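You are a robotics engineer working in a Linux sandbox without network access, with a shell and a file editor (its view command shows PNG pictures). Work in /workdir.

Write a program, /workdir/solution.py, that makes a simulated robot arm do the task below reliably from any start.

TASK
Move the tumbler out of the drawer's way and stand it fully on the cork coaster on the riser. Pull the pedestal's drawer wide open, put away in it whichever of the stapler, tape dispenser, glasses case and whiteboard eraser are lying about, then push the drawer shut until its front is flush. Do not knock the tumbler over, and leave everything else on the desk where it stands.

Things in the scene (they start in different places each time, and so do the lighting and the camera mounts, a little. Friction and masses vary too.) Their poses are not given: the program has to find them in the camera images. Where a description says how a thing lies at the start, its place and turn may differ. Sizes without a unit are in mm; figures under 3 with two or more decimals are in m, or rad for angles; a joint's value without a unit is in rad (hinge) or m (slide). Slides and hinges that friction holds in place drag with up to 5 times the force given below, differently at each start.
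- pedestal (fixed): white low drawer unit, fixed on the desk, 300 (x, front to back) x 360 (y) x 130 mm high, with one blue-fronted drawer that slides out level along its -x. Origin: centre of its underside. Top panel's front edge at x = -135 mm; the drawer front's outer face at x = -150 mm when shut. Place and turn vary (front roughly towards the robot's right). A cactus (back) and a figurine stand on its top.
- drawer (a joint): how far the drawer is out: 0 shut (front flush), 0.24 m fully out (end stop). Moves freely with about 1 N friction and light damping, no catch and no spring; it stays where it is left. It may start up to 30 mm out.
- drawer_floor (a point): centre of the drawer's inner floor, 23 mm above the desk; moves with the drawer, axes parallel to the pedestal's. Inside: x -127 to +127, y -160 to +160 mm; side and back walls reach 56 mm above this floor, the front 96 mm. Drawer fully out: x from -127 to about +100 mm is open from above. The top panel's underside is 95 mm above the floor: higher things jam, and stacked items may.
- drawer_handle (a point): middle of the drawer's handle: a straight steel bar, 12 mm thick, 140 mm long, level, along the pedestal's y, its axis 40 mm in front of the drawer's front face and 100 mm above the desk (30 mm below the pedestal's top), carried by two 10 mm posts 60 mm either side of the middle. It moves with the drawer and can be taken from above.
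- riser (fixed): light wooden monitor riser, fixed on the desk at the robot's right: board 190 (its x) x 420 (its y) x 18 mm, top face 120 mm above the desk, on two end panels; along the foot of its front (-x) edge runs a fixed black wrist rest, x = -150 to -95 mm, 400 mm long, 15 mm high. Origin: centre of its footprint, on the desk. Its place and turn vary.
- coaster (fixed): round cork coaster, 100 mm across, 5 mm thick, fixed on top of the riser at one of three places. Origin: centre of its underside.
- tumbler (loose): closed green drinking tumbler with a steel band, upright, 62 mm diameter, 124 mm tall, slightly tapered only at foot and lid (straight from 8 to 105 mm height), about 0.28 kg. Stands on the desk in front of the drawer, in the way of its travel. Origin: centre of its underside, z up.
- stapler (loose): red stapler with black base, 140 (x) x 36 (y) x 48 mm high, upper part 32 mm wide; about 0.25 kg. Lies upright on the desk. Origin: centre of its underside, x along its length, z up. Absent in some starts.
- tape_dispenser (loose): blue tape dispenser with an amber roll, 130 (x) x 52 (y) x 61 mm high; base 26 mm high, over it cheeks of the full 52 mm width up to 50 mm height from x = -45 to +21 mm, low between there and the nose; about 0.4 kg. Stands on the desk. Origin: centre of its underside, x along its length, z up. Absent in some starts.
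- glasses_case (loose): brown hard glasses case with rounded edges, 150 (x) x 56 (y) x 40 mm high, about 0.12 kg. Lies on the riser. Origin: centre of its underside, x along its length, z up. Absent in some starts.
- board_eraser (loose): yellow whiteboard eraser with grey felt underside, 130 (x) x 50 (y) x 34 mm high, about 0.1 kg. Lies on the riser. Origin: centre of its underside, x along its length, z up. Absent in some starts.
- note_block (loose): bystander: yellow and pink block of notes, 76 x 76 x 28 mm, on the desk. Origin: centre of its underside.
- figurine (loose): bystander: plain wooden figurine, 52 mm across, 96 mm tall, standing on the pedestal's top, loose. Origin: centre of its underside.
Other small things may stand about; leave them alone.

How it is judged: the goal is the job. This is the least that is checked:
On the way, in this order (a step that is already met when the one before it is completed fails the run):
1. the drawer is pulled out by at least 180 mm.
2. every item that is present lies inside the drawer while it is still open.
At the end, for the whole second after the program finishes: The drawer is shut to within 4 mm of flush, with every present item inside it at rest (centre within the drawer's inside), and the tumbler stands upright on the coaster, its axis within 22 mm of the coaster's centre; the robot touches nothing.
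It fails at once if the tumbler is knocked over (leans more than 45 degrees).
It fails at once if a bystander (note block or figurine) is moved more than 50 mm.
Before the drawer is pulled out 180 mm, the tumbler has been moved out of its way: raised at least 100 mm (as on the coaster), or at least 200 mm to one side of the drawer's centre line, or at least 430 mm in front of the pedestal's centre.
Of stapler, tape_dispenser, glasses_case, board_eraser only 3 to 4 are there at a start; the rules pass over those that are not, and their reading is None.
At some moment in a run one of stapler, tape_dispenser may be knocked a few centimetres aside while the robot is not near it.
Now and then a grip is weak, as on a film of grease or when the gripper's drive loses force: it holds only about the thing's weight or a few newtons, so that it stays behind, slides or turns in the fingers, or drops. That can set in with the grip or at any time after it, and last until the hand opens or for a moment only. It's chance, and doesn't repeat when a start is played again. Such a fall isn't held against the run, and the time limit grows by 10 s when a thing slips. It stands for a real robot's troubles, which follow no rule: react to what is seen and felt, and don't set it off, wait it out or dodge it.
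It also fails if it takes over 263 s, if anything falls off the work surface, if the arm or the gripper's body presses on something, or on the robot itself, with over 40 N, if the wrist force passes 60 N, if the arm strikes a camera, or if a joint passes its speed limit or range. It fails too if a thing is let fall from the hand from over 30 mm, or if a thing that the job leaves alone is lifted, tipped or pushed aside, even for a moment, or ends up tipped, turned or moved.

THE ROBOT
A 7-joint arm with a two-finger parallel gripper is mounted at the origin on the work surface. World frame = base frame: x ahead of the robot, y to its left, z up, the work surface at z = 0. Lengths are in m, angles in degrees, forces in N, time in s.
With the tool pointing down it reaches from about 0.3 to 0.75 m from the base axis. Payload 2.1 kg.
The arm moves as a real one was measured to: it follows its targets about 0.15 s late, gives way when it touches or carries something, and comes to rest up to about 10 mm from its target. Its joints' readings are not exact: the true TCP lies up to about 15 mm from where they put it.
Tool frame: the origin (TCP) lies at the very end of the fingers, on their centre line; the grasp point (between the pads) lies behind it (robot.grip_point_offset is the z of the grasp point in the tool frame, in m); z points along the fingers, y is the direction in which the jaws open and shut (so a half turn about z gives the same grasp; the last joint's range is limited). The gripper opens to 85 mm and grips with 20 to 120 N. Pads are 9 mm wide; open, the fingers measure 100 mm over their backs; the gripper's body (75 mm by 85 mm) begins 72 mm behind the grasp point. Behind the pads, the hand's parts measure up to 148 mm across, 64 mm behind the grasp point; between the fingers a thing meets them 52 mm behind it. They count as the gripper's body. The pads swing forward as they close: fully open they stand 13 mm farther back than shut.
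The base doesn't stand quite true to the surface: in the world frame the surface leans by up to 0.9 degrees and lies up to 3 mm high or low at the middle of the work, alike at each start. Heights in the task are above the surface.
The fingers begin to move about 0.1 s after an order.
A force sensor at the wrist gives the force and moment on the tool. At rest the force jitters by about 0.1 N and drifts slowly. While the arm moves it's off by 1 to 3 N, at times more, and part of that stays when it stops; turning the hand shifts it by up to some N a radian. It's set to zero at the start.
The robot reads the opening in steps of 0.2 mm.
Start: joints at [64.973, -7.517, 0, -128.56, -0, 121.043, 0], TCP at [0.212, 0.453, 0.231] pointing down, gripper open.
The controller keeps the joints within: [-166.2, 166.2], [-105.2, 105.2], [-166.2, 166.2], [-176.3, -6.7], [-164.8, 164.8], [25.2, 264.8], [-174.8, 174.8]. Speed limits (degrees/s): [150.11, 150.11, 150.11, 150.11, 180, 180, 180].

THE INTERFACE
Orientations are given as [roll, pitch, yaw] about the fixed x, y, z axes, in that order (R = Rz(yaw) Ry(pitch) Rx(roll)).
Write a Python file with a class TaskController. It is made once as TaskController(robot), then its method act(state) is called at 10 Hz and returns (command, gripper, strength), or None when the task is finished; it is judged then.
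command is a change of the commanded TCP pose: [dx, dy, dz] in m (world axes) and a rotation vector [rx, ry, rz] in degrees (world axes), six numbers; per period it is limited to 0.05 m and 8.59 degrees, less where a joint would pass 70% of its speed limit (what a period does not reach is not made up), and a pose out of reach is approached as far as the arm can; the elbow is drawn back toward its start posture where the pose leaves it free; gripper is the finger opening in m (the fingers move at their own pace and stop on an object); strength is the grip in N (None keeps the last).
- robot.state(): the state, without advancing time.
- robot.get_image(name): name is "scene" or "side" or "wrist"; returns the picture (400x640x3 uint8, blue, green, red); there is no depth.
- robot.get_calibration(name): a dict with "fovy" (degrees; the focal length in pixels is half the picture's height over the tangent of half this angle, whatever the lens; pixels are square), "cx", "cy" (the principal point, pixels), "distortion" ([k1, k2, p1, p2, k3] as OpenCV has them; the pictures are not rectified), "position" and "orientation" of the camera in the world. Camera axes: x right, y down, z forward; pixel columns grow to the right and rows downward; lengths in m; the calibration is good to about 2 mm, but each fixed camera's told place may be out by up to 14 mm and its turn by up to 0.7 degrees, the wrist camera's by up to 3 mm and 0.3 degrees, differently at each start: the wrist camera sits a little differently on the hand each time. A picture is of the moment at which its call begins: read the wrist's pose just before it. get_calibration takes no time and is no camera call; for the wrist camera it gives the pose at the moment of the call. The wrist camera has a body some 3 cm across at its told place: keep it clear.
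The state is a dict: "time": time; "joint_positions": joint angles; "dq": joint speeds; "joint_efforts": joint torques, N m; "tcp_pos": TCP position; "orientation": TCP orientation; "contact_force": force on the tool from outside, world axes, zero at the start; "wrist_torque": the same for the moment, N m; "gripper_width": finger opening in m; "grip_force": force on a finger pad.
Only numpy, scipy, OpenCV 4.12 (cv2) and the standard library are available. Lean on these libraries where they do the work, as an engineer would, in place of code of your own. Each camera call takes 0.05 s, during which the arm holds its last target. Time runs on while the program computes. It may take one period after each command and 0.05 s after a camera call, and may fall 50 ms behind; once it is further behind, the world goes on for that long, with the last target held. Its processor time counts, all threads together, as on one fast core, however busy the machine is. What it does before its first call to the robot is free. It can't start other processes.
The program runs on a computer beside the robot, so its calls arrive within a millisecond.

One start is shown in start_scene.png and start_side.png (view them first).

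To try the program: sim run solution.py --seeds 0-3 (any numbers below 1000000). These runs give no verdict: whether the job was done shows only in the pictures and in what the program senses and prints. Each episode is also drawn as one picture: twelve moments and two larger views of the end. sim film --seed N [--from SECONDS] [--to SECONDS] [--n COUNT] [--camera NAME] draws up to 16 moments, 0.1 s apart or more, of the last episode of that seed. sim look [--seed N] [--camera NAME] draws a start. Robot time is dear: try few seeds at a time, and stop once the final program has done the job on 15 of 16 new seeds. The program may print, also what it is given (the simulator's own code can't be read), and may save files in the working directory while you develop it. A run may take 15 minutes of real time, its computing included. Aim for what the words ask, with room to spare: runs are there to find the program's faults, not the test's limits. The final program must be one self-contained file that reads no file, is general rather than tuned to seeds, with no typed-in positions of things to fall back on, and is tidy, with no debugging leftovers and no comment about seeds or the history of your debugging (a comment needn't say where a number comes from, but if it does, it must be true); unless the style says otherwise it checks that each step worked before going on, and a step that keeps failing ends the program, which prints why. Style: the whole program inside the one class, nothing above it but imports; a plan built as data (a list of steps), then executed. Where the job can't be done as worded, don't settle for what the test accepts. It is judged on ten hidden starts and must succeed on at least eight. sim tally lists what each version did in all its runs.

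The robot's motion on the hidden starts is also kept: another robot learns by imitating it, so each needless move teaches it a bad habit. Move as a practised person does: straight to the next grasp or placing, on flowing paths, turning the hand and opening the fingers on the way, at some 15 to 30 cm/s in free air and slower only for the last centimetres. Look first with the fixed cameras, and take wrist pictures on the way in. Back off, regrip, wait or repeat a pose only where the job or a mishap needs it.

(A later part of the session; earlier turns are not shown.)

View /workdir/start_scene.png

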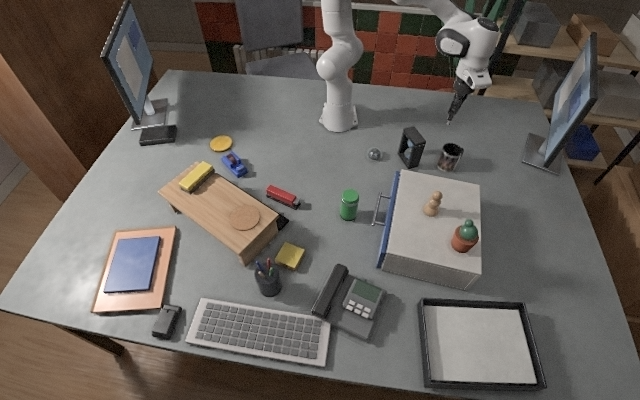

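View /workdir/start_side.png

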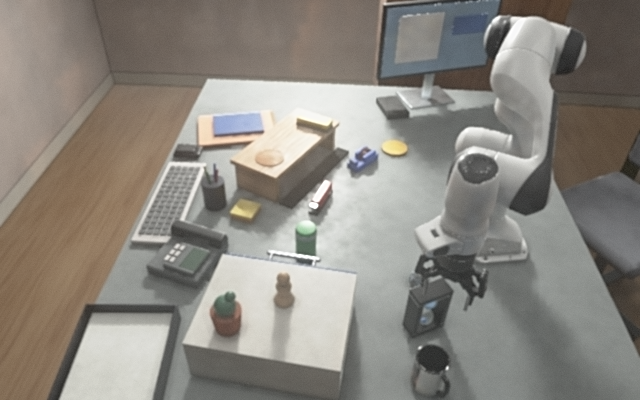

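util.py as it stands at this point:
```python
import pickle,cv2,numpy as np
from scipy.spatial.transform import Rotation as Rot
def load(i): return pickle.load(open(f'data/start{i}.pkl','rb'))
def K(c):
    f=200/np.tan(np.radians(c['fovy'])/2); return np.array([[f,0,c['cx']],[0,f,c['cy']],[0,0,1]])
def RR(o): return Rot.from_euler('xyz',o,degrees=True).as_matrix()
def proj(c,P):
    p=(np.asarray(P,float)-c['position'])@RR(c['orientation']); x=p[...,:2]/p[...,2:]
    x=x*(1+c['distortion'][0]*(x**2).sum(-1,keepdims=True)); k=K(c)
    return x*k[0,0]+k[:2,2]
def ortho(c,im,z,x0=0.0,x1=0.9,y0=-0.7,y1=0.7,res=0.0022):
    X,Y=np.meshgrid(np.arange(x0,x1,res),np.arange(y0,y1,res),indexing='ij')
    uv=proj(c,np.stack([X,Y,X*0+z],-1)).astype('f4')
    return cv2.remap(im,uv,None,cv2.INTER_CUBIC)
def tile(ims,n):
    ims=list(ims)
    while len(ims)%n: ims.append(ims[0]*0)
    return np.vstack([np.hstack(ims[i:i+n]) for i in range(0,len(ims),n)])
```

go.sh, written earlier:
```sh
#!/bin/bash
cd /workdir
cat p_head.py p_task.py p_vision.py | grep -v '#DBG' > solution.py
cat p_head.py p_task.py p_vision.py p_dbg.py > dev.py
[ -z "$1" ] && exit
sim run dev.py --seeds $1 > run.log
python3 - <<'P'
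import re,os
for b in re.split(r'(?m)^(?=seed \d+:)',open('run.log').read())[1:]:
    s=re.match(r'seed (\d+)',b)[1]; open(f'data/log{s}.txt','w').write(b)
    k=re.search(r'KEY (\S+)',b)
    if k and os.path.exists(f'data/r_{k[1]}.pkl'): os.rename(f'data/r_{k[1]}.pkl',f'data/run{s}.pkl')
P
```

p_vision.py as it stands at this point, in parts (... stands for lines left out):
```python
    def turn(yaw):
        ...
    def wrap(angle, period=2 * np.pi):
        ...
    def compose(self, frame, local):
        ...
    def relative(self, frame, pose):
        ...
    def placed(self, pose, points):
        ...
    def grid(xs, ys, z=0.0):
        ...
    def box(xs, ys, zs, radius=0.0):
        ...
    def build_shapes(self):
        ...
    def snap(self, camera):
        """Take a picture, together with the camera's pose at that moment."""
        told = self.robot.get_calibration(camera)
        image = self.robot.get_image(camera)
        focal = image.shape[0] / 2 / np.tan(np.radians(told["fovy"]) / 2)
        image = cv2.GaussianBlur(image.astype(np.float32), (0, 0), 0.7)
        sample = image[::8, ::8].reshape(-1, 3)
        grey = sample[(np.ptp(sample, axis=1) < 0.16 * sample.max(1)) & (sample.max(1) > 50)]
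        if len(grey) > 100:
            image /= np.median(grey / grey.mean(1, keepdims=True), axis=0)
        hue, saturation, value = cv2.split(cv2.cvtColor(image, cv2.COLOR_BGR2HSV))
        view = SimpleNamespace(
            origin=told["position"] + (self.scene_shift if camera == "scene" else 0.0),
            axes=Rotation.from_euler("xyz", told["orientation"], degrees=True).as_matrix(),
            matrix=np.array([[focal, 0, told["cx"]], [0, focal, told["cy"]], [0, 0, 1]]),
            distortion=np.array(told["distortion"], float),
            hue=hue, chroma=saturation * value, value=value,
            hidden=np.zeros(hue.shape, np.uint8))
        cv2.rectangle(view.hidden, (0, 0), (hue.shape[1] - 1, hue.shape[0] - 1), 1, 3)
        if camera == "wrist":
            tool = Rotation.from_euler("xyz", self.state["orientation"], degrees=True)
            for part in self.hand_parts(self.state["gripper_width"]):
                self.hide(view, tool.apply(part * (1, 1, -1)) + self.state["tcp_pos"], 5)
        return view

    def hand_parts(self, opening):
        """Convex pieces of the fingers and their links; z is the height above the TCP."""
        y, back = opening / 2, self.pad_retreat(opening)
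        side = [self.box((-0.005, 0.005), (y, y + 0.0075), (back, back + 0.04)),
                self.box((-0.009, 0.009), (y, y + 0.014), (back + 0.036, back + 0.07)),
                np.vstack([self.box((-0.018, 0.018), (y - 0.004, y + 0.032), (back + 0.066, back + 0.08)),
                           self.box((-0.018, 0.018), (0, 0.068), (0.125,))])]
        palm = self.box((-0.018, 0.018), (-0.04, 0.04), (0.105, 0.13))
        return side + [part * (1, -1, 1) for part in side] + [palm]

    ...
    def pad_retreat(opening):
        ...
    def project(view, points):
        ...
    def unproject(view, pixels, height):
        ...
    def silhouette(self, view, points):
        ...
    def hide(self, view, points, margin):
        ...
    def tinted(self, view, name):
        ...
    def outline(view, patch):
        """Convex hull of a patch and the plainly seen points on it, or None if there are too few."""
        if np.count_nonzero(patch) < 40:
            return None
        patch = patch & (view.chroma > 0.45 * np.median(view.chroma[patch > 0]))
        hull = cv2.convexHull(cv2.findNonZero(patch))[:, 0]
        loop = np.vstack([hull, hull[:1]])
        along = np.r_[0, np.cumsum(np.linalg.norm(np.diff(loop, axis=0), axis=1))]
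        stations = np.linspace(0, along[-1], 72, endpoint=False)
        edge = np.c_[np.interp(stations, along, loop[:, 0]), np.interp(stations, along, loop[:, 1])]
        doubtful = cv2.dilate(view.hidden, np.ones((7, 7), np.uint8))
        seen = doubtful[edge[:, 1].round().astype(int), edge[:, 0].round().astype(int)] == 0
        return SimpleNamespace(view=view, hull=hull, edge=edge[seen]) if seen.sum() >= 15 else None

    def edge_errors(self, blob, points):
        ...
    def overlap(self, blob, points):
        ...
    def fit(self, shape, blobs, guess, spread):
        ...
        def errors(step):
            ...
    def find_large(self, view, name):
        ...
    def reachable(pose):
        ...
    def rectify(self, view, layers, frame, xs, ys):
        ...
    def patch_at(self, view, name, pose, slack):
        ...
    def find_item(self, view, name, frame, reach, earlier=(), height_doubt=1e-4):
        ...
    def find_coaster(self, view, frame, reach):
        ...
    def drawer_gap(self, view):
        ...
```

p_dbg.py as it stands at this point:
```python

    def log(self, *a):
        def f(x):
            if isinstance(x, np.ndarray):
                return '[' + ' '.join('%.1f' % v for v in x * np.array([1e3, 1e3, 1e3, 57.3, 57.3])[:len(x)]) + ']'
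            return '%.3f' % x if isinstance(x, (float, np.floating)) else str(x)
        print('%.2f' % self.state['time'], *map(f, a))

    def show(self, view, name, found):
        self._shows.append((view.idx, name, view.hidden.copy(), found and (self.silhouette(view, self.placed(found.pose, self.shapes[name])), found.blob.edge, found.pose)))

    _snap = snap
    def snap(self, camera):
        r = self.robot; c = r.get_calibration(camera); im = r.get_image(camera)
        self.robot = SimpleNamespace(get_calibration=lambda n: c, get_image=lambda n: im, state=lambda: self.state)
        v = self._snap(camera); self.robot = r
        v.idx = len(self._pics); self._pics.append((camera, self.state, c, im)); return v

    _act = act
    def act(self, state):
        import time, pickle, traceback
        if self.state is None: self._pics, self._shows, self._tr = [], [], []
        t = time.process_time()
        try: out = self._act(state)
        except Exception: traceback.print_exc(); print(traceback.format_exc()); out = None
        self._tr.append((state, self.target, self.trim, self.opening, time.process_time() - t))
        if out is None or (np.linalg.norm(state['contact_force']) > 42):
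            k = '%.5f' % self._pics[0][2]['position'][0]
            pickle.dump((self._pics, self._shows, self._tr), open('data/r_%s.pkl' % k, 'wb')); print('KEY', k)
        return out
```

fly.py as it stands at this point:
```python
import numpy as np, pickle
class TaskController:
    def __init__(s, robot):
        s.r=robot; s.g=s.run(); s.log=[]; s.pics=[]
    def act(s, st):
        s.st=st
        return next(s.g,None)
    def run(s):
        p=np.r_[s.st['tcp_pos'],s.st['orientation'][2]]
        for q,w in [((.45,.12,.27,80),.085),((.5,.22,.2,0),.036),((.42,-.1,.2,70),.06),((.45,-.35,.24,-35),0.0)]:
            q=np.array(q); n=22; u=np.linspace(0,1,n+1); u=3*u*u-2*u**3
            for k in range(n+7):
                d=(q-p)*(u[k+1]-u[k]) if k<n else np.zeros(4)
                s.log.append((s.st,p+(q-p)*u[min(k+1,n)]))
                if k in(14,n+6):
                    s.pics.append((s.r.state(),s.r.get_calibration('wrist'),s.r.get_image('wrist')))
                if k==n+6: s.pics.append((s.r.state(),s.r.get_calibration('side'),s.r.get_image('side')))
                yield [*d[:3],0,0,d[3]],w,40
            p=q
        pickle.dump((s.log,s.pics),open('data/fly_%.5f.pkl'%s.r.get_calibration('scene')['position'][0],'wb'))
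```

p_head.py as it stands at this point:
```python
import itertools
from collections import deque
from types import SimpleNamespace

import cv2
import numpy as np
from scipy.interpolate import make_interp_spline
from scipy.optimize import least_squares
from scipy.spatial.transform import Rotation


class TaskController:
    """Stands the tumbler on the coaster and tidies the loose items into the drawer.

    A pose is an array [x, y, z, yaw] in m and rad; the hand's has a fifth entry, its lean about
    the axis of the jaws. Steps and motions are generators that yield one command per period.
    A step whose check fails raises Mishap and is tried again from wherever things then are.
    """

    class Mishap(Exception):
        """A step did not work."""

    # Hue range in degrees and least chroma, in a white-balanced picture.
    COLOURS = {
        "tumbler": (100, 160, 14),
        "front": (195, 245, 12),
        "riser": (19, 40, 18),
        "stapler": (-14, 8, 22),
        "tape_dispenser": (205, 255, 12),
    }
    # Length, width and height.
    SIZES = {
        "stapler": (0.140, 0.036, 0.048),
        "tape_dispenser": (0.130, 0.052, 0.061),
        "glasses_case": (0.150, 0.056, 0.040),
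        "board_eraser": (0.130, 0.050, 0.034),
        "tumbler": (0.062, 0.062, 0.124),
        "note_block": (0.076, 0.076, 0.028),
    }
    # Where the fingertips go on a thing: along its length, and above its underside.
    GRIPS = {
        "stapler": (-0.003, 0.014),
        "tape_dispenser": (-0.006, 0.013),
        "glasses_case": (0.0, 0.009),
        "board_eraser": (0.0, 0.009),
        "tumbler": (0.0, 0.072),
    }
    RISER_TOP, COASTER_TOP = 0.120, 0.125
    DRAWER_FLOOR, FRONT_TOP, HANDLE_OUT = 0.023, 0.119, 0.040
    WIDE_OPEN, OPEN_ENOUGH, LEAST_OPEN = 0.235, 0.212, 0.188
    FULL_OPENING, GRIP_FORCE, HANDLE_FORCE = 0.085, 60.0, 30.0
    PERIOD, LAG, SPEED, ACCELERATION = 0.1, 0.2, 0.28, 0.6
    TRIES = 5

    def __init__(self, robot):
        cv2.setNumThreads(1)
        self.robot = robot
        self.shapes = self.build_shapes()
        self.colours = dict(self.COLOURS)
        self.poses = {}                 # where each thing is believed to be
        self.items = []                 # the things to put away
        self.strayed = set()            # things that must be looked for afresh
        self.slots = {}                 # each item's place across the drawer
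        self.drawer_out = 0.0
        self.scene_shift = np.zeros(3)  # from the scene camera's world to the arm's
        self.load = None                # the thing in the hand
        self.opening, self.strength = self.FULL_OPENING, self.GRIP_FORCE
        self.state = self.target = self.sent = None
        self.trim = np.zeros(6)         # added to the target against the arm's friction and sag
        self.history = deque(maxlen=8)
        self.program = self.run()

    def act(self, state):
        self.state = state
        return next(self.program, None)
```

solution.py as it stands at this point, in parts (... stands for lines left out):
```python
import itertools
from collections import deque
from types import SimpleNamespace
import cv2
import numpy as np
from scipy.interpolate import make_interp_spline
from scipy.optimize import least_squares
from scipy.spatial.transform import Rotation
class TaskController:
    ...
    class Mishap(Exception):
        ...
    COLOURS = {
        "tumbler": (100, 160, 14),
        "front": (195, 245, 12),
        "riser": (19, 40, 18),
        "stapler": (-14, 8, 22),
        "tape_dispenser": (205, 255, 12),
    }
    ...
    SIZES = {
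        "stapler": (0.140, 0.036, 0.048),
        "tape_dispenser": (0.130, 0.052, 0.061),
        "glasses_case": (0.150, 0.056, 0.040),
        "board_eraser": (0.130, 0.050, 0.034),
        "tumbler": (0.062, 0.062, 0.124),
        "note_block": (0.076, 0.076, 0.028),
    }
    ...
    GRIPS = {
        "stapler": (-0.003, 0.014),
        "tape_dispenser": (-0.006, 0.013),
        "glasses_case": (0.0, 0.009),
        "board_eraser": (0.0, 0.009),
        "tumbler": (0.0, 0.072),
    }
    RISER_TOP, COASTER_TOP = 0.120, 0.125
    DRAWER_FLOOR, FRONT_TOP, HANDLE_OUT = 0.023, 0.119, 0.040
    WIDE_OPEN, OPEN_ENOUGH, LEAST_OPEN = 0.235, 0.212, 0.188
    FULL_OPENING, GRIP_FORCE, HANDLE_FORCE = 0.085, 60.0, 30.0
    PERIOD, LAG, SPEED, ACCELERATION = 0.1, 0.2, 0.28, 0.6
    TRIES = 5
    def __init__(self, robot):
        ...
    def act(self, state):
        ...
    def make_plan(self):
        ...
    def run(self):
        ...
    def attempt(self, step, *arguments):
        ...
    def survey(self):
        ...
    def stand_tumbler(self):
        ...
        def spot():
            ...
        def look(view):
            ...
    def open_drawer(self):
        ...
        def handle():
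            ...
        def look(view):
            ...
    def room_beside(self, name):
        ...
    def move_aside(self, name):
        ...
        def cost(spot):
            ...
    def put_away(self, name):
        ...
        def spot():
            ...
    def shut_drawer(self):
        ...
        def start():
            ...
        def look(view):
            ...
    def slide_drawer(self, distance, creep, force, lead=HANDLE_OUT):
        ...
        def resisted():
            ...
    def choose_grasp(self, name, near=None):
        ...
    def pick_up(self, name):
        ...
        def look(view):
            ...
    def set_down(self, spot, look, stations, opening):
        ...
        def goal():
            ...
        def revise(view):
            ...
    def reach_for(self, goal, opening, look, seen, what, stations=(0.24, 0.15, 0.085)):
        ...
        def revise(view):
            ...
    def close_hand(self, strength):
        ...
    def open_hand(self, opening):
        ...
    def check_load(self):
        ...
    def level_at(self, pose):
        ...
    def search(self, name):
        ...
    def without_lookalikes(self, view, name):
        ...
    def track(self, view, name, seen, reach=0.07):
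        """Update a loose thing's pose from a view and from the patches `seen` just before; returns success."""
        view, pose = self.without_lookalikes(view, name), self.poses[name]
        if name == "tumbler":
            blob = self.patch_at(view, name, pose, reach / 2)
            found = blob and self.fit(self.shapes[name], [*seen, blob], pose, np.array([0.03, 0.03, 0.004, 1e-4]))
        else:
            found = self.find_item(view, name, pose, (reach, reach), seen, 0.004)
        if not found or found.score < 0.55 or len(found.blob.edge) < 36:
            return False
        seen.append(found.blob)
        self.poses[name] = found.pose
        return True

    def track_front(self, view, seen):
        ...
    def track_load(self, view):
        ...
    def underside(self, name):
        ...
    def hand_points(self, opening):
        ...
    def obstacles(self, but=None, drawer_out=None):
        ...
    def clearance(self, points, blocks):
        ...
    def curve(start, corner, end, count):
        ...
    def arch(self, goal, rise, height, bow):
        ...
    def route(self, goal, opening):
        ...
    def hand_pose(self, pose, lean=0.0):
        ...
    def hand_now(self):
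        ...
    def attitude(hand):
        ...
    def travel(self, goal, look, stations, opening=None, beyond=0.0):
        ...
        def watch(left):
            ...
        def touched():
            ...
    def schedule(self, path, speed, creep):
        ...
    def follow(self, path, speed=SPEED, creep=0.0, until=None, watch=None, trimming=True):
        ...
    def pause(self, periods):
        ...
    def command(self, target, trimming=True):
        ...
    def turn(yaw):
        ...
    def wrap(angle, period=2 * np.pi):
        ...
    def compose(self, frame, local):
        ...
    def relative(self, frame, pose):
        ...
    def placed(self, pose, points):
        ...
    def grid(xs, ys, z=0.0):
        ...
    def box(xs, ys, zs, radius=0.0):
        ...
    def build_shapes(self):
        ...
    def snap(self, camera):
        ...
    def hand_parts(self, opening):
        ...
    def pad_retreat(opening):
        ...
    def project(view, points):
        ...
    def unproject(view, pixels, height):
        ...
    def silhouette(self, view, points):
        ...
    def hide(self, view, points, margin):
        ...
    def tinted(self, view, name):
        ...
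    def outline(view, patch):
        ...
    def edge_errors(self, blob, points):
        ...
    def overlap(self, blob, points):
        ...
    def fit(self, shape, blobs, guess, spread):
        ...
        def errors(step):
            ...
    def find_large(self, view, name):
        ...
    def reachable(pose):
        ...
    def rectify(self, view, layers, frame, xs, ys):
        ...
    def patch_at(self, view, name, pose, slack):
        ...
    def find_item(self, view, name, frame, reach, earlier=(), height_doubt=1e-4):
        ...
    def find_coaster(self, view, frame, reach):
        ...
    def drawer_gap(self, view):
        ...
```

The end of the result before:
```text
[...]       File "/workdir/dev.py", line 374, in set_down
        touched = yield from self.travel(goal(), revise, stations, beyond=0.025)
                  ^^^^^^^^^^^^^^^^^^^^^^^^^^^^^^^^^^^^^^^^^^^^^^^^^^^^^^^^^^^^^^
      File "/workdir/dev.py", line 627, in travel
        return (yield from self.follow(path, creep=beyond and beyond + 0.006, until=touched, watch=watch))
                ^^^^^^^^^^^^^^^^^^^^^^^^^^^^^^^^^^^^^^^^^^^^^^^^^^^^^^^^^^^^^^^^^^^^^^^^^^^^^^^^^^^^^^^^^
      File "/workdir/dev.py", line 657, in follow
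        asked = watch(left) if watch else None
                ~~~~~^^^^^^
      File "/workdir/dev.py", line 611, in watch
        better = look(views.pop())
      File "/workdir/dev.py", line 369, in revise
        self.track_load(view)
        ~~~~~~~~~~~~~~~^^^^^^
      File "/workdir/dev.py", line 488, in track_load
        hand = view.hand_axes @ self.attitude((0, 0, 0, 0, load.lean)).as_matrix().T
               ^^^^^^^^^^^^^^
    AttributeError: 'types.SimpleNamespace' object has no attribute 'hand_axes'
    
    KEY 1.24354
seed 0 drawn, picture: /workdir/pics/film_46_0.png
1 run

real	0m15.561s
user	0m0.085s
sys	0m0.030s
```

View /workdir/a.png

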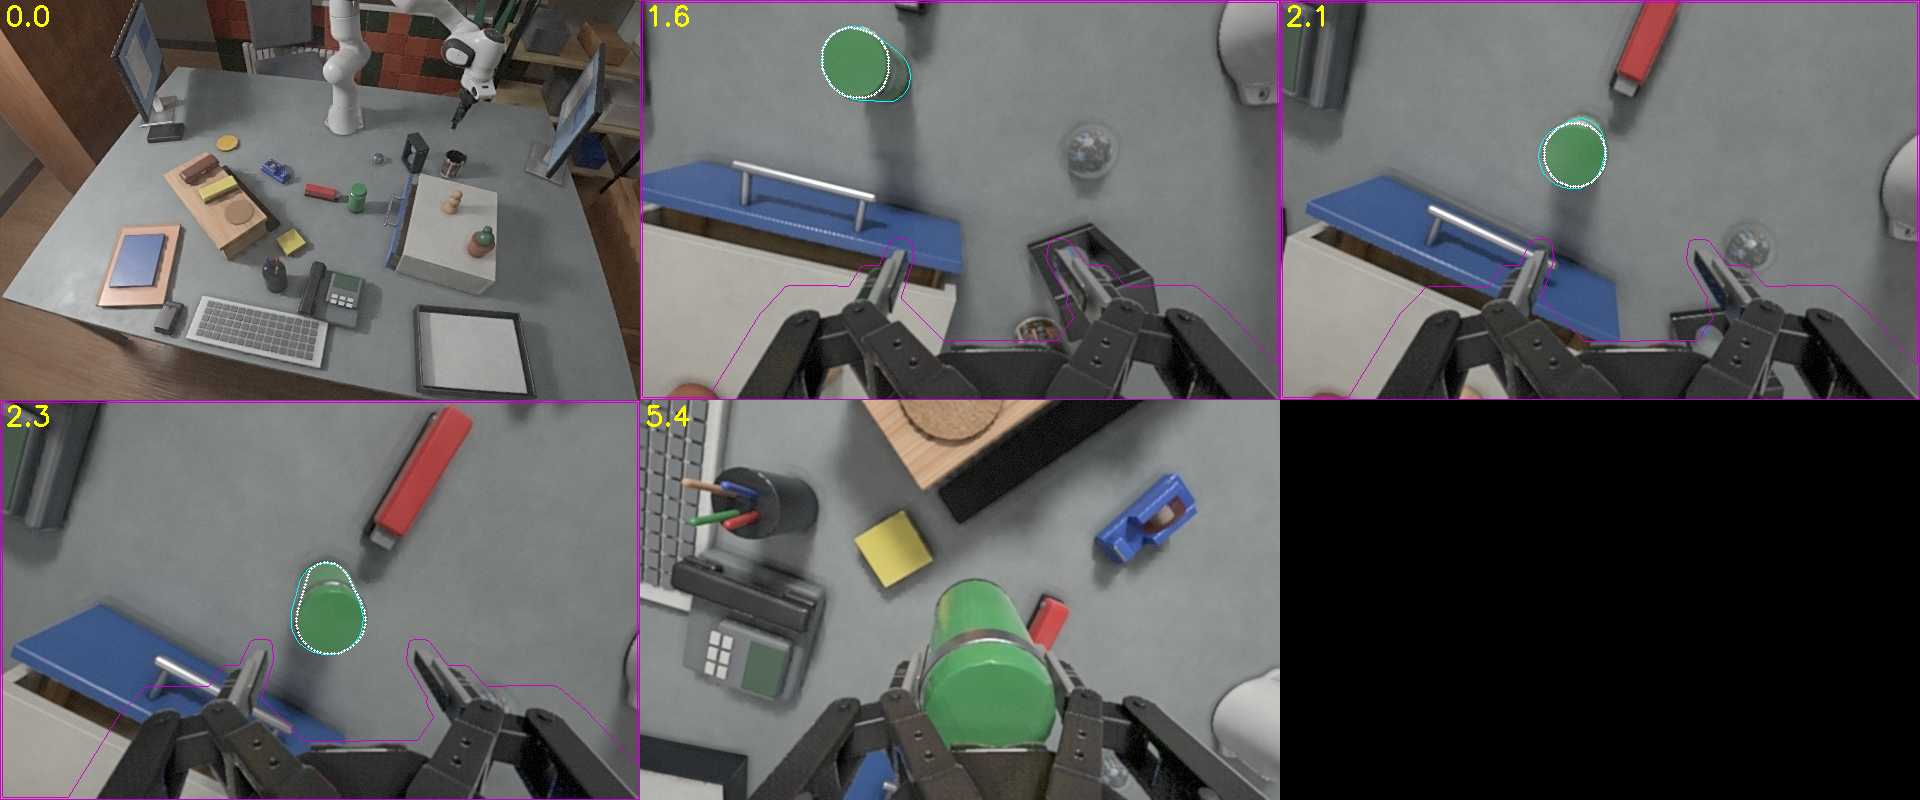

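```bash
cd /workdir; python3 - <<'E'
s=open('p_vision.py').read()
s=s.replace('''        told = self.robot.get_calibration(camera)
''','''        state, told = self.robot.state(), self.robot.get_calibration(camera)
''')
s=s.replace('''            tool = Rotation.from_euler("xyz", self.state["orientation"], degrees=True)
            for part in self.hand_parts(self.state["gripper_width"]):
                self.hide(view, tool.apply(part * (1, 1, -1)) + self.state["tcp_pos"], 5)
''','''            view.hand_place = state["tcp_pos"]
            view.hand_axes = Rotation.from_euler("xyz", state["orientation"], degrees=True).as_matrix()
            for part in self.hand_parts(state["gripper_width"]):
                self.hide(view, (part * (1, 1, -1)) @ view.hand_axes.T + view.hand_place, 5)
''')
s=s.replace("self.box((-0.018, 0.018), (y - 0.004","self.box((-0.012, 0.012), (y - 0.006").replace("self.box((-0.018, 0.018), (0, 0.068)","self.box((-0.014, 0.014), (0, 0.068)")
s=s.replace('''        patch = patch & (view.chroma > 0.45 * np.median(view.chroma[patch > 0]))
''','''        patch = patch & (view.chroma > 0.45 * cv2.dilate(view.chroma * patch, np.ones((7, 7), np.uint8)))
''')
open('p_vision.py','w').write(s)
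s=open('p_task.py').read()
s=s.replace("pose, reach / 2)","pose, reach)")
open('p_task.py','w').write(s)
s=open('p_dbg.py').read()
s=s.replace("r = self.robot; c","r = self.robot; st = r.state(); c").replace("lambda: self.state","lambda: st").replace("(camera, self.state, c","(camera, st, c")
open('p_dbg.py','w').write(s)
E
sed -i 's/"tumbler": (100, 160, 14)/"tumbler": (100, 160, 11)/' p_head.py; ./go.sh
cat > off.py <<'E'
from util import *
import glob,sys
exec(open('dev.py').read())
np.set_printoptions(precision=1,suppress=True,linewidth=220)
U=np.array([1e3,1e3,1e3,57.3])
class R:
    def __init__(s,st,c,im): s.st,s.c,s.im=st,c,im
    def get_calibration(s,n): return s.c
    def get_image(s,n): return s.im
    def state(s): return s.st
def ctl(st,cal,im):
    c=TaskController(R(st,cal,im));c.log=lambda *a:0;c.act(st);return c
def view(c,cam,st,cal,im):
    c.robot=R(st,cal,im);c.state=st;return c.snap(cam)
E
cat > t2.py <<'E'
from off import *
for seed in(0,1,12):
    d=load(seed);c=ctl(d['st'],*d['scene'])
    pics=[p for i,p in enumerate(pickle.load(open('data/fly_%.5f.pkl'%d['scene'][0]['position'][0],'rb'))[1]) if i%3!=2]
    if seed==0: pics+=[p[1:] for p in pickle.load(open('data/run0.pkl','rb'))[0][1:4]]
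    V=[view(c,'wrist',*p) for p in pics]
    for n in('tumbler','front','stapler','tape_dispenser'):
        print(seed,n,c.poses[n]*U)
        for i,v in enumerate(V):
            v=c.without_lookalikes(v,n)
            if n in('tumbler','front'):
                b=c.patch_at(v,n,c.poses[n],.06); f=b and c.fit(c.shapes[n],[b],c.poses[n],np.array([.03,.03,1e-4,.1]))
            else: f=c.find_item(v,n,c.poses[n],(.07,.07))
            if f and len(f.blob.edge)>45:
                g=c.fit(c.shapes[n],[f.blob],f.pose,np.array([.03,.03,.03,.1]))
                print('  ',i,f.pose*U,'%.2f %.0f'%(f.score,f.cost),g.pose*U,'%.2f %.0f'%(g.score,g.cost),'cam',(v.origin-f.pose[:3])*1e3)
E
python3 t2.py
```

```text
0 tumbler [455.7 121.4  -0.   80.2]
   0 [492.8 122.4  -0.   82.1] 0.94 11 [498.7 120.3 -11.7  80.4] 0.98 1 cam [-145.6   49.9  424.5]
   1 [488.2 117.4  -0.   79.8] 0.94 10 [489.4 119.7  -8.3  80.3] 0.94 8 cam [-44.8 -79.8 442.2]
   2 [489.6 117.6  -0.   81.1] 0.85 34 [496.  116.6 -18.4  81.1] 0.91 19 cam [-76.7   4.8 402.1]
   3 [490.8 115.3  -0.   78.2] 0.91 18 [494.9 110.2 -13.   77.7] 0.97 3 cam [-77.   89.7 374.2]
   4 [484.6 115.8  -0.   79.1] 0.95 8 [488.3 119.8  -8.7  79. ] 0.96 5 cam [ -83.2 -149.9  372.4]
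   6 [475.6 109.2  -0.   78.1] 0.96 5 [479.  119.4 -12.1  78.3] 0.97 3 cam [-122.7 -384.5  396.6]
   8 [490.  123.   -0.   80.4] 0.92 17 [496.  121.3 -14.6  80. ] 0.98 2 cam [-98.6  21.8 405.1]
   9 [486.  119.4  -0.   81.1] 0.94 9 [486.5 121.6  -9.   83.7] 0.97 4 cam [-11.3 -53.2 398. ]
   10 [483.9 117.7  -0.   78. ] 0.96 7 [483.3 118.5  -2.6  77.7] 0.96 7 cam [ 45.6 -74.8 353.4]
0 front [518.4 278.8   0.   81.1]
   0 [551.  282.9   0.   83.2] 0.95 10 [547.9 279.5   9.9  83.4] 0.99 1 cam [-203.8 -110.6  424.5]
   1 [546.9 276.2   0.   83.3] 0.97 4 [547.9 272.3   6.6  83.9] 0.97 1 cam [-103.5 -238.6  442.2]
   2 [547.8 278.3  -0.   84.5] 0.97 4 [547.5 279.5  -2.   84.6] 0.97 4 cam [-135.  -155.9  402.1]
   3 [547.8 275.2   0.   83.4] 0.90 5 [549.7 271.3  10.8  83.5] 0.90 1 cam [-133.9  -70.2  374.1]
   4 [542.8 271.4  -0.   84.1] 0.97 2 [542.4 272.7  -2.2  83.7] 0.98 1 cam [-141.4 -305.5  372.4]
   8 [547.5 284.    0.   83.3] 0.95 8 [547.5 279.4   9.3  83.6] 0.98 1 cam [-156.1 -139.2  405. ]
   9 [548.4 278.7   0.   84.1] 0.96 8 [546.  275.9   5.1  84. ] 0.98 2 cam [ -73.8 -212.5  398. ]
0 stapler [424.3 -33.3  -0.  624. ]
   1 [460.3 -26.9   0.  807.3] 0.98 1 [460.  -26.8   6.4 807.3] 0.97 0 cam [-17.   64.5 442.2]
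   2 [462.3 -41.9  -0.  627.8] 0.97 2 [462.8 -43.9  -4.  627.8] 0.98 1 cam [-49.5 164.3 402.1]
   3 [462.9 -44.1  -0.  628.2] 0.95 4 [462.9 -44.1   0.  628.2] 0.95 4 cam [-49.1 249.2 374.2]
   4 [458.1 -28.9  -0.  807.6] 0.95 2 [458.2 -28.9  -0.7 807.5] 0.95 2 cam [-56.6  -5.2 372.4]
   5 [452.7 -29.6   0.  807.5] 0.95 2 [452.7 -29.8   0.6 807.5] 0.96 2 cam [ -48.1 -149.7  371.9]
   6 [446.  -38.5  -0.  807.1] 0.96 2 [446.5 -37.2  -2.  807.1] 0.96 2 cam [ -93.2 -236.9  396.6]
   7 [440.3 -55.5  -0.  627.5] 0.97 2 [442.8 -49.  -12.8 627.1] 0.98 1 cam [ -66.9 -255.2  410.6]
   9 [458.5 -26.8   0.  807. ] 0.98 1 [458.8 -26.1   6.9 807.1] 0.98 0 cam [ 16.1  93.  398. ]
   10 [456.7 -27.    0.  806.7] 0.96 3 [456.9 -26.8   0.9 806.7] 0.96 3 cam [ 72.9  69.9 353.4]
0 tape_dispenser [ 342.2 -238.7    0.   420.9]
   5 [ 376.  -245.9    0.   602.1] 0.97 3 [ 376.1 -245.9    7.7  602.4] 0.98 2 cam [ 28.6  66.6 371.9]
   6 [ 371.  -251.3    0.   422.8] 0.96 6 [ 370.7 -251.4    8.1  422.8] 0.98 2 cam [-18.1 -24.1 396.6]
   7 [ 365.9 -254.4    0.   422.4] 0.96 6 [ 366.2 -255.4    7.3  422.4] 0.97 3 cam [  7.5 -56.2 410.6]
1 tumbler [577.2 165.2  -0.   64.7]
   0 [588.5 170.1  -0.   64.7] 0.96 5 [594.1 170.   -7.   65.4] 0.98 2 cam [-241.3    2.2  424.5]
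   1 [582.5 166.7  -0.   63.3] 0.96 4 [586.3 169.4  -8.4  62.9] 0.97 2 cam [-139.2 -129.1  442.2]
   4 [581.2 165.   -0.   66.2] 0.97 2 [578.9 162.5   5.7  66.2] 0.97 1 cam [-179.7 -199.1  372.4]
   6 [566.7 156.7  -0.   66.9] 0.96 5 [571.  165.3  -9.   66.5] 0.96 4 cam [-213.9 -432.1  396.6]
1 front [522.7 288.4  -0.   98.8]
   0 [529.7 297.1   0.  100.7] 0.97 4 [528.6 294.9   8.1 100.9] 0.98 1 cam [-182.5 -124.8  424.5]
   1 [527.2 291.3   0.  101.2] 0.97 3 [527.4 284.5  10.5 101.4] 0.99 0 cam [ -83.8 -253.7  442.2]
   2 [525.8 288.7   0.  100.8] 0.97 3 [527.6 285.3   9.  101.2] 0.98 1 cam [-112.9 -166.3  402.1]
   3 [524.9 288.    0.  100.7] 0.97 3 [527.7 286.1   9.5 100.8] 0.98 1 cam [-111.1  -83.   374.2]
   4 [520.6 285.8   0.  101.7] 0.98 2 [520.9 284.9   2.2 102.2] 0.98 1 cam [-119.1 -319.9  372.4]
1 stapler [ 418.  -242.5   -0.   620. ]
   4 [ 423.6 -246.6   -0.   806.8] 0.93 6 [ 422.1 -242.    10.6  806.1] 0.95 5 cam [-22.1 212.5 372.4]
   5 [ 418.2 -243.1   -0.   805.4] 0.97 5 [ 417.  -242.7   17.8  805.2] 0.99 1 cam [-13.6  63.8 371.9]
   6 [ 410.1 -260.8   -0.   625.3] 0.96 2 [ 409.6 -261.1    3.8  625.3] 0.96 1 cam [-57.3 -14.5 396.6]
   7 [ 403.7 -251.6   -0.   805.3] 0.97 1 [ 403.6 -251.9    1.8  805.3] 0.98 1 cam [-30.3 -59.  410.6]
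1 tape_dispenser [517.5  -6.3  -0.  457.3]
   0 [529.4  -5.3  -0.  456.6] 0.99 2 [525.8  -3.4   7.5 455.9] 0.99 1 cam [-182.2  177.6  424.5]
   1 [524.6 -11.3  -0.  456.2] 0.98 2 [523.4 -10.4   5.9 456.2] 0.98 1 cam [-81.2  48.9 442.2]
   2 [526.1 -14.4   0.  455.9] 0.97 4 [524.  -11.8   6.8 456.1] 0.98 1 cam [-113.3  136.8  402.1]
   3 [525.  -16.4   0.  455.8] 0.96 4 [522.8 -12.    6.9 456.1] 0.98 1 cam [-111.2  221.5  374.2]
   4 [521.2 -13.7   0.  456.5] 0.96 6 [518.4 -13.4   8.2 456.2] 0.98 2 cam [-119.7  -20.3  372.4]
   6 [504.9 -20.6  -0.  812.8] 0.91 19 [508.9 -13.3  -9.6 813.9] 0.91 16 cam [-152.1 -254.8  396.6]
   7 [499.5 -25.1  -0.  456.6] 0.98 3 [500.5 -23.4  -3.3 456.7] 0.98 2 cam [-126.  -285.5  410.6]
12 tumbler [460.1 214.5  -0.   78.8]
   0 [457.3 219.1  -0.   77.3] 0.95 5 [459.8 220.3  -7.   77.9] 0.97 2 cam [-110.1  -46.9  424.5]
   1 [453.5 213.7  -0.   77.1] 0.96 3 [453.5 215.   -2.5  76.4] 0.97 3 cam [ -10.1 -176.1  442.2]
   2 [453.  213.5  -0.   76.9] 0.95 6 [453.4 215.2  -5.1  76.6] 0.96 5 cam [-40.2 -91.1 402.1]
   3 [452.3 214.2  -0.   78.8] 0.91 18 [454.6 214.8 -13.   78.2] 0.97 4 cam [-38.4  -9.1 374.2]
12 front [454.6 377.6  -0.   83.6]
   0 [452.5 389.   -0.   88.1] 0.92 15 [457.8 400.4 -15.3  88.7] 0.94 11 cam [-105.4 -216.7  424.5]
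   2 [455.2 378.8   0.   87.4] 0.98 2 [455.5 378.3   0.6  87.4] 0.98 2 cam [ -42.4 -256.4  402.1]
   3 [483.5 377.5   0.   87. ] 0.97 7 [460.  372.8   9.5  86.7] 0.99 2 cam [ -69.7 -172.5  374.2]
12 stapler [536.9 -15.7  -0.  618.4]
   0 [545.8  -4.2  -0.  800.9] 0.92 10 [529.3   5.3  31.8 802.1] 0.99 2 cam [-198.6  176.5  424.5]
   1 [541.  -20.5  -0.  621.7] 0.95 4 [539.2 -19.4   7.3 621.7] 0.96 3 cam [-97.6  58.1 442.2]
   2 [540.9 -22.5   0.  622.4] 0.94 6 [539.  -20.2   5.6 622.4] 0.95 5 cam [-128.1  144.9  402.1]
   3 [540.5 -23.8   0.  622.8] 0.93 10 [537.7 -18.5   7.3 622.9] 0.93 8 cam [-126.6  228.8  374.2]
   4 [536.5 -21.6  -0.  622.4] 0.94 5 [531.3 -19.8  14.1 621.9] 0.96 3 cam [-135.   -12.5  372.4]
   6 [524.8 -17.1  -0.  801.6] 0.95 4 [523.1 -19.7   3.8 801.6] 0.95 4 cam [-172.  -258.3  396.6]
   7 [517.3 -32.7  -0.  621.8] 0.97 2 [516.4 -34.1   2.5 621.8] 0.97 2 cam [-143.9 -278.   410.6]
12 tape_dispenser [ 433.  -255.    -0.   408.1]
   4 [ 446.8 -270.4   -0.   417.1] 0.98 2 [ 445.6 -268.1    4.7  416.9] 0.99 1 cam [-45.4 236.4 372.4]
   5 [ 442.5 -268.8   -0.   416.5] 0.98 1 [ 442.1 -268.6    2.2  416.6] 0.98 1 cam [-37.9  89.4 371.9]
   6 [ 434.9 -271.8   -0.   417. ] 0.96 4 [ 433.9 -271.6    5.   417. ] 0.96 3 cam [-82.1  -3.6 396.6]
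   7 [ 428.6 -271.9    0.   416.6] 0.97 4 [ 427.7 -272.5    6.8  416.6] 0.98 1 cam [-55.1 -38.8 410.6]
```

```bash
cd /workdir; cat dev.py > touch.py; cat >> touch.py <<'E'

    def make_plan(self): return [(self.touch,)]
    def touch(self):
        P=self.poses
        for p in [self.compose(P['front'],(.045,.12,.13,0)),self.compose(P['tumbler']*(1,1,1,0),(.14,0,0,np.pi/2)),np.array([.33,.03,0,1.2]),np.array([.52,-.04,0,1.5]),self.compose(P['riser'],(-.2,-.1,0,np.pi/2)),self.compose(P['riser'],(-.06,-.19,.12,0)),self.compose(P['riser'],(.075,.19,.12,0))]:
            g=self.hand_pose(p)
            t=yield from self.travel(g,None,(),opening=0.001,beyond=.025)
            self.log('T',t,g,self.hand_now()-g[:4],self.state['contact_force']/1e3)
            yield from self.pause(3)
            self.log('   ',self.hand_now()-g[:4],self.state['contact_force']/1e3)
E
sim run touch.py --seeds 2 | grep -v route; python3 - <<'E'
from util import *
import glob
np.set_printoptions(precision=1,suppress=True,linewidth=220)
f=glob.glob('data/r_*')[0];tr=pickle.load(open(f,'rb'))[2]
for st,t,trim,o,cpu in tr[25:80]: print('%.2f'%st['time'],t[:3]*1e3,st['tcp_pos']*1e3,st['orientation'],trim[:3]*1e3,st['contact_force'],'%.3f'%cpu)
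E
rm data/r_*
```

```text
seed 2: stopped at 8.08 s: the force at the wrist passed 60 N (8.08 s, 0.07 s of it while the program computed)
  peaks (forces smoothed over 0.04 s; joint_speed as a share of its limit): {'wrist_N': 68.36, 'joint_speed': 0.46}
  printed:
    0.00 STEP survey
    0.00 survey tumbler [505.3 138.7 -0.0 84.3] front [495.9 271.5 0.0 83.0] riser [491.4 -276.3 -0.0 324.9] glasses_case [551.4 -145.2 120.0 141.0] board_eraser [486.5 -262.1 120.0 150.2] note_block [733.9 -52.1 -0.0 482.9] coaster [409.7 -350.9 125.0 324.9]
    0.23 STEP touch
    2.02 T True [382.2 330.8 130.0 83.0 0.0] [14.0 4.2 -0.4 2.0] [-4.2 -7.1 21.6]
    2.33     [16.4 5.9 -0.5 1.1] [-5.6 -2.0 10.1]
    5.03 T True [645.3 138.7 -0.0 90.0 0.0] [4.6 1.3 2.3 0.7] [-2.1 -0.8 6.3]
    5.33     [4.5 1.4 2.2 0.5] [-1.8 -1.9 6.0]
seed 2 drawn, picture: /workdir/pics/film_47_2.png
1 run
Traceback (most recent call last):
  File "<stdin>", line 4, in <module>
IndexError: list index out of range
rm: cannot remove 'data/r_*': No such file or directory
```

```bash
cd /workdir; cat >> touch.py <<'E'
    _cmd=command
    def command(self,target,trimming=True):
        np.set_printoptions(precision=1,suppress=True,linewidth=220); st=self.state
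        print('%.2f'%st['time'],target[:3]*1e3,st['tcp_pos']*1e3,st['orientation'],self.trim*np.repeat([1e3,57.3],3),st['contact_force'])
        if st['time']>7.85: return None
        return self._cmd(target,trimming)
E
sim film --seed 2 --from 7.4 --to 8.1 --n 4 --camera wrist;  sim run touch.py --seeds 2; rm data/r_*; ls -t pics | head -3
```

```text
picture: /workdir/pics/part_0_2.png
seed 2: ran (8.08 s, 0.07 s of it while the program computed)
  peaks (forces smoothed over 0.04 s; joint_speed as a share of its limit): {'wrist_N': 60.26, 'joint_speed': 0.46}
  printed:
    0.00 STEP survey
    0.00 survey tumbler [505.3 138.7 -0.0 84.3] front [495.9 271.5 0.0 83.0] riser [491.4 -276.3 -0.0 324.9] glasses_case [551.4 -145.2 120.0 141.0] board_eraser [486.5 -262.1 120.0 150.2] note_block [733.9 -52.1 -0.0 482.9] coaster [409.7 -350.9 125.0 324.9]
    0.00 [211.2 452.5 231. ] [211.2 452.5 231. ] [180.   0.  65.] [0. 0. 0. 0. 0. 0.] [0. 0. 0.]
    0.23 STEP touch
    0.23 route 3 0.233 0.120 -0.003
    0.23 [211.1 450.6 232.1] [211.3 452.5 231. ] [180.   0.  65.] [ 0.  0.  0.  0. -0. -0.] [-0.1  0.  -0. ]
    0.33 [210.5 441.8 232.2] [211.2 452.5 231. ] [-180.    0.   65.] [-0.  0.  0.  0. -0.  0.] [0.1 0.1 0. ]
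    0.42 [210.  427.5 232.3] [211.2 452.5 230.9] [-180.    0.   65.] [-0.  -0.2  0.1  0.  -0.   0. ] [-0.   0.   0.1]
    0.53 [210.6 407.  232.4] [211.2 450.6 229.7] [-180.     0.2   64.9] [-0.1 -0.6  0.4  0.  -0.   0. ] [-0.1  0.7  0.1]
    0.62 [213.9 381.6 232.5] [211.5 442.6 227.7] [-179.9    0.5   65. ] [-0.2 -2.6  0.9  0.1 -0.   0.2] [-0.4  1.8  0.1]
    0.72 [221.8 355.4 232.6] [213.1 426.7 226.7] [-179.8    0.8   65.7] [-0.5 -5.9  2.   0.2 -0.1  0.4] [-0.4  1.1  0. ]
    0.82 [237.2 333.1 232.6] [216.7 402.  228. ] [-179.6    1.1   66.8] [ -1.1 -10.2   3.2   0.3  -0.2   0.8] [0.1 1.1 0.8]
    0.93 [259.3 318.  232.3] [223.8 370.9 231.1] [-179.5    1.1   68.4] [ -1.7 -14.7   4.2   0.5  -0.4   1.2] [-0.6  0.2  0.5]
    1.02 [285.5 311.4 230.5] [235.2 339.2 234.6] [-179.6    0.6   70.4] [ -2.1 -18.1   4.5   0.7  -0.6   1.8] [-0.3 -0.7  0.9]
    1.12 [312.6 312.1 226.5] [251.3 312.  237.3] [-179.7   -0.3   72.9] [ -1.7 -19.5   4.1   0.8  -0.7   2.3] [-0.2 -1.3  0.5]
    1.23 [338.9 316.9 219.7] [270.  292.8 238.8] [-179.6   -0.8   75.5] [  0.1 -18.2   3.    0.7  -0.7   2.8] [-0.9 -2.7  0.9]
    1.32 [363.  323.8 208.9] [291.6 286.1 237.9] [-179.8   -1.8   78.1] [  3.5 -14.1   1.2   0.5  -0.8   3.2] [-0.6 -2.7 -0.5]
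    1.43 [378.8 329.4 192.9] [316.8 289.7 234.4] [179.6  -2.6  80.5] [ 8.1 -8.4 -1.3  0.1 -0.7  3.4] [-0.2 -2.3 -0.7]
    1.52 [382.2 330.8 175.5] [345.7 298.9 225.8] [178.7  -2.2  82.7] [13.  -2.4 -4.6 -0.4 -0.6  3.4] [ 1.1 -0.3 -0.3]
    1.62 [382.2 330.8 162.2] [371.2 311.5 208.7] [178.4  -1.2  84.2] [16.8  3.1 -8.3 -0.9 -0.2  3.3] [ 1.9 -0.   0.6]
    1.73 [382.2 330.8 152.4] [387.5 322.8 183.1] [178.8   0.3  85. ] [ 18.4   7.  -11.8  -1.1   0.2   3. ] [ 1.7  0.3 -0.7]
    1.82 [382.2 330.8 145.2] [394.9 329.6 156.3] [179.5   1.7  85.3] [ 17.3   8.8 -13.4  -1.    0.4   2.6] [ 2.   1.4 -2.3]
    1.93 [382.2 330.8 139.8] [396.6 333.3 137.4] [-180.     2.5   85.2] [ 14.5   9.  -12.1  -0.6   0.5   2.1] [-0.4  0.8 -1.4]
    2.02 T True [382.2 330.8 130.0 83.0 0.0] [14.0 4.2 -0.4 2.0] [-4.2 -7.1 21.6]
    2.02 [396.2 335.  129.6] [396.2 335.  129.6] [-179.7    2.6   85. ] [11.3  8.5 -8.8 -0.1  0.4  1.6] [-4.2 -7.1 21.6]
    2.12 [396.2 335.  129.6] [396.9 335.8 130.6] [-179.6    2.1   84.6] [11.3  8.5 -8.8 -0.1  0.4  1.6] [-0.3  0.3  0.4]
    2.23 [396.2 335.  129.6] [398.4 336.6 129.5] [-179.5    1.6   84.2] [11.3  8.5 -8.8 -0.1  0.4  1.6] [-8.8 -4.8 11.9]
    2.33     [16.4 5.9 -0.5 1.1] [-5.6 -2.0 10.1]
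    2.33 route 1 0.194 0.000 -0.003
    2.33 [396.2 335.  135.1] [398.6 336.7 129.5] [-179.2    1.3   84.1] [11.3  8.5 -8.8 -0.1  0.4  1.6] [-5.6 -2.  10.1]
    2.42 [396.2 335.  141.9] [398.7 336.7 129.5] [-179.1    1.2   84. ] [10.8  8.1 -8.8  0.2  0.2  1.3] [-6.2 -3.3 11.1]
    2.52 [396.2 335.  156.6] [398.8 336.8 129.7] [-179.1    1.2   84. ] [10.3  7.7 -8.8  0.4 -0.   1.1] [-6.4 -3.4  7.6]
    2.62 [396.8 334.5 172.2] [400.3 337.7 130.6] [-179.3    0.9   84. ] [ 9.7  7.3 -7.6  0.7 -0.2  0.9] [-0.4 -0.1 -0.4]
    2.73 [405.3 327.8 181.7] [405.3 340.7 136.4] [-179.8    0.3   83.8] [ 8.8  6.7 -5.1  0.9 -0.4  0.6] [ 0.9  0.9 -2.1]
    2.83 [421.  315.5 187.3] [411.1 345.5 150.2] [179.4  -0.8  83.8] [ 6.8  5.5 -0.7  0.9 -0.5  0.5] [-1.1  0.9 -1.8]
    2.92 [441.3 299.5 190.8] [414.8 344.4 168.3] [179.2  -1.7  83.3] [ 3.7  3.1  4.2  0.8 -0.3  0.3] [-1.   2.6 -0.1]
    3.02 [463.1 282.2 192.7] [422.3 333.8 184.8] [179.2  -2.   83. ] [ 1.6 -0.6  7.1  0.4 -0.1  0.3] [-0.8  1.1  0.8]
    3.12 [485.1 265.  193.5] [436.7 314.  195.7] [179.2  -2.   83. ] [ 1.3 -4.6  7.7  0.   0.1  0.4] [-0.8  0.7  0.9]
    3.23 [507.  247.7 193.6] [456.1 289.3 201.3] [179.2  -1.8  83.2] [ 2.3 -7.8  6.6 -0.4  0.4  0.7] [ 0.4 -0.7  0.1]
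    3.33 [529.  230.4 193.6] [476.8 264.5 203.9] [179.1  -1.5  83.9] [ 3.8 -9.4  4.7 -0.8  0.6  1.1] [ 0.4 -1.3  0.4]
    3.42 [550.9 213.1 193.3] [498.8 242.8 203.7] [178.8  -1.   84.8] [ 5.7 -9.3  2.4 -1.1  0.8  1.5] [-0.7 -0.4  0.7]
    3.52 [572.8 195.8 191.5] [521.8 223.9 201.3] [178.6  -0.2  85.9] [ 7.5 -8.2  0.2 -1.3  1.1  1.7] [0.6 0.5 0.9]
    3.62 [594.4 178.8 186.5] [545.4 206.6 198. ] [178.5   0.7  87. ] [ 9.1 -6.8 -1.5 -1.3  1.4  1.9] [-0.4 -0.9  0.1]
    3.73 [615.  162.6 177. ] [568.9 190.4 194.2] [178.7   1.2  87.9] [10.3 -5.3 -2.5 -1.1  1.7  2. ] [-0.5 -0.2  0.8]
    3.83 [632.4 148.9 160.2] [591.8 174.3 189.5] [179.    1.5  88.7] [11.1 -4.1 -3.2 -0.8  2.   2. ] [0.2 0.9 0.9]
    3.92 [642.8 140.7 135.9] [613.4 157.8 181.7] [179.4   1.5  89.4] [11.7 -3.2 -3.8 -0.5  2.2  2. ] [0.8 1.3 1.8]
    4.03 [645.3 138.7 108.2] [632.3 142.5 168.2] [179.8   1.5  89.9] [12.1 -2.1 -4.8 -0.2  2.3  1.9] [ 2.1 -0.5  0.8]
    4.12 [645.3 138.7  80.9] [643.4 132.1 146. ] [-179.     1.4   90.4] [12.1 -0.7 -6.6  0.1  2.3  1.9] [ 0.4 -1.   1.5]
    4.22 [645.3 138.7  58.8] [646.4 128.9 116.3] [-177.5    1.3   90.8] [11.9  1.2 -8.8  0.5  2.1  1.8] [ 0.9 -0.2  0.4]
    4.33 [645.3 138.7  41.9] [647.3 131.9  83.7] [-176.9    1.1   91. ] [ 11.7   3.4 -10.6   0.8   1.6   1.6] [ 1.4 -0.1 -0.8]
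    4.42 [645.3 138.7  29.7] [648.3 136.7  54.8] [-176.9    1.    91.2] [ 11.3   4.9 -11.2   1.    0.9   1.4] [-0.7  0.8 -1.6]
    4.53 [645.3 138.7  20.4] [649.7 139.7  33.1] [-177.4    0.8   91.3] [ 10.6   5.3 -10.3   1.2   0.2   1.1] [-1.   1.  -0.5]
    4.62 [645.3 138.7  14. ] [650.6 140.4  19.5] [-178.1    0.5   91.2] [ 9.7  5.1 -8.4  1.4 -0.3  0.8] [ 0.1  0.  -0.6]
    4.72 [645.3 138.7   8.6] [650.9 140.   12.3] [-178.8    0.3   91. ] [ 8.5  4.7 -6.1  1.5 -0.8  0.6] [ 0.6  0.3 -0.2]
    4.83 [645.3 138.7   4.5] [651.  139.6   8.3] [-179.3   -0.    90.9] [ 7.3  4.4 -4.4  1.6 -1.   0.4] [ 0.5  0.8 -0.3]
    4.92 [645.3 138.7   0.3] [650.5 139.7   4.7] [-179.7   -0.3   90.8] [ 6.   4.2 -3.1  1.6 -1.2  0.2] [-0.1  0.1 -0.1]
    5.03 T True [645.3 138.7 -0.0 90.0 0.0] [4.6 1.3 2.3 0.7] [-2.1 -0.8 6.3]
    5.03 [649.9 140.    2.3] [649.9 140.    2.3] [-180.    -0.5   90.7] [ 4.9  4.  -2.3  1.5 -1.2 -0. ] [-2.1 -0.8  6.3]
    5.12 [649.9 140.    2.3] [649.7 140.    2.2] [179.9  -0.6  90.7] [ 4.9  4.  -2.3  1.5 -1.2 -0. ] [-0.8 -0.8  4.2]
    5.22 [649.9 140.    2.3] [649.8 140.1   2.2] [179.9  -0.7  90.6] [ 4.9  4.  -2.3  1.5 -1.2 -0. ] [-2.  -1.5  6.5]
    5.33     [4.5 1.4 2.2 0.5] [-1.8 -1.9 6.0]
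    5.33 route 10 0.160 0.000 -0.003
    5.33 [649.9 140.    9.9] [649.8 140.1   2.2] [180.   -0.9  90.5] [ 4.9  4.  -2.3  1.5 -1.2 -0. ] [-1.8 -1.9  6. ]
    5.42 [649.9 140.   17.5] [649.9 140.1   2.3] [180.   -1.   90.4] [ 4.9  4.  -2.3  1.3 -1.2 -0.1] [-1.8 -1.8  4.9]
    5.53 [649.9 140.   30.1] [650.6 141.5   3. ] [179.9  -1.2  90.3] [ 4.9  4.  -2.3  1.1 -1.2 -0.2] [-0.7  0.1 -0.4]
    5.62 [649.9 140.   50.7] [652.8 144.8   6.6] [179.5  -1.4  90.3] [ 4.7  3.7 -0.8  0.8 -1.2 -0.3] [-0.1  0.7 -0.8]
    5.72 [649.9 140.   76.7] [657.6 147.   16.2] [178.7  -1.4  90.2] [ 4.1  2.6  1.7  0.5 -1.1 -0.4] [ 0.6  0.3 -0.7]
    5.83 [646.4 138.8 104.2] [662.4 147.6  34. ] [177.9  -1.3  90.2] [ 2.4  1.1  4.7  0.2 -0.8 -0.4] [ 0.5  0.7 -1.7]
    5.92 [633.2 134.3 128. ] [663.8 147.9  61. ] [177.7  -1.2  90.1] [-0.4 -0.6  8.4 -0.1 -0.3 -0.4] [ 0.1 -0.8 -0.6]
    6.03 [612.  127.  144.1] [661.2 146.9  94.4] [178.   -1.1  90. ] [-3.4 -2.4 11.9 -0.3  0.2 -0.5] [0.8 1.3 1. ]
    6.12 [587.5 118.5 153.3] [652.4 143.1 127.8] [178.7  -1.   89.5] [-6.7 -4.1 14.  -0.6  0.6 -0.5] [1.7 1.  1.7]
    6.22 [561.8 109.7 157.9] [634.6 135.5 152.8] [179.6  -0.7  88.4] [-10.9  -6.1  14.   -0.8   0.9  -0.6] [1.1 0.8 1.9]
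    6.33 [535.9 100.8 159.7] [608.6 124.8 165.8] [-179.3   -0.2   86.9] [-15.9  -7.9  12.1  -0.9   1.   -0.8] [0.8 1.2 1.3]
    6.42 [509.8  91.8 160. ] [576.4 112.8 169.1] [-178.1    0.3   85.2] [-20.   -9.3   9.4  -1.    0.8  -1.1] [ 1.  -0.1  0.1]
    6.53 [483.8  82.9 160. ] [540.2 100.6 167.8] [-176.6    1.    83.4] [-20.  -10.    6.9  -1.    0.4  -1.3] [ 1.5 -0.8 -0.9]
    6.62 [457.8  73.9 160. ] [508.5  89.9 165.3] [-176.3    1.4   81.5] [-20.   -9.9   5.1  -0.8  -0.4  -1.5] [-0.6 -1.1 -0.4]
    6.72 [431.8  65.  159.3] [480.5  80.2 162.4] [-176.6    1.5   79.5] [-19.7  -9.5   4.   -0.6  -1.2  -1.7] [ 1.3  1.5 -0.9]
    6.83 [405.9  56.1 156.1] [453.8  71.  159.8] [-177.2    1.3   77.6] [-19.   -8.9   3.4  -0.5  -2.   -1.8] [1.8 0.5 0.2]
    6.92 [380.6  47.4 149.7] [427.5  62.4 158. ] [-177.9    1.1   75.7] [-18.1  -8.3   3.5  -0.3  -2.7  -1.9] [ 0.7 -0.2  1.6]
    7.03 [357.3  39.4 137.4] [401.5  54.2 156. ] [-178.4    0.7   73.9] [-17.2  -7.7   3.8  -0.2  -3.2  -1.9] [0.6 1.1 0. ]
    7.12 [339.1  33.1 117.7] [375.6  46.1 151.8] [-178.9    0.3   72.1] [-16.2  -7.3   3.8  -0.2  -3.4  -1.9] [ 1.5 -0.   0.9]
    7.22 [330.8  30.3  91.5] [350.5  38.7 143.2] [-179.2   -0.1   70.5] [-15.1  -7.    3.3  -0.2  -3.4  -1.9] [-0.1 -0.1  1.2]
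    7.33 [330.   30.   66.8] [328.4  32.2 128.1] [-179.7   -0.4   69. ] [-13.6  -6.8   2.1  -0.3  -3.4  -1.9] [-2.  -0.5  0.7]
    7.42 [330.   30.   48.1] [313.5  28.1 107.2] [179.4  -0.9  68. ] [-11.2  -6.6  -0.3  -0.4  -3.4  -1.8] [-1.7 -2.2 -0.4]
    7.53 [330.   30.   34.2] [307.3  27.   85.5] [178.2  -1.5  67.5] [-7.4 -6.2 -3.7 -0.5 -3.2 -1.6] [-0.5 -0.1  0.4]
    7.62 [330.   30.   23.9] [308.5  27.4  66.3] [177.3  -1.8  67.4] [-2.4 -5.5 -7.8 -0.7 -2.8 -1.4] [-0.9 -0.5  0.2]
    7.72 [330.   30.   16.3] [313.4  26.8  48.5] [177.1  -1.7  67.4] [  2.3  -4.9 -11.8  -0.8  -2.1  -1.1] [-0.8 -0.8 -1.1]
    7.83 [330.   30.   10.8] [319.2  25.3  31.6] [177.5  -1.1  67.4] [  5.9  -4.2 -15.   -0.9  -1.3  -0.7] [-1.1 -1.1  0.6]
    7.92 [330.   30.    6.2] [325.1  23.7  16.5] [178.2  -0.2  67.6] [  8.3  -3.2 -16.6  -1.   -0.7  -0.4] [-0.3 -0.5  0.3]
    KEY 1.26026
seed 2 drawn, picture: /workdir/pics/film_48_2.png
1 run
film_48_2.png
part_0_2.png
film_47_2.png
```

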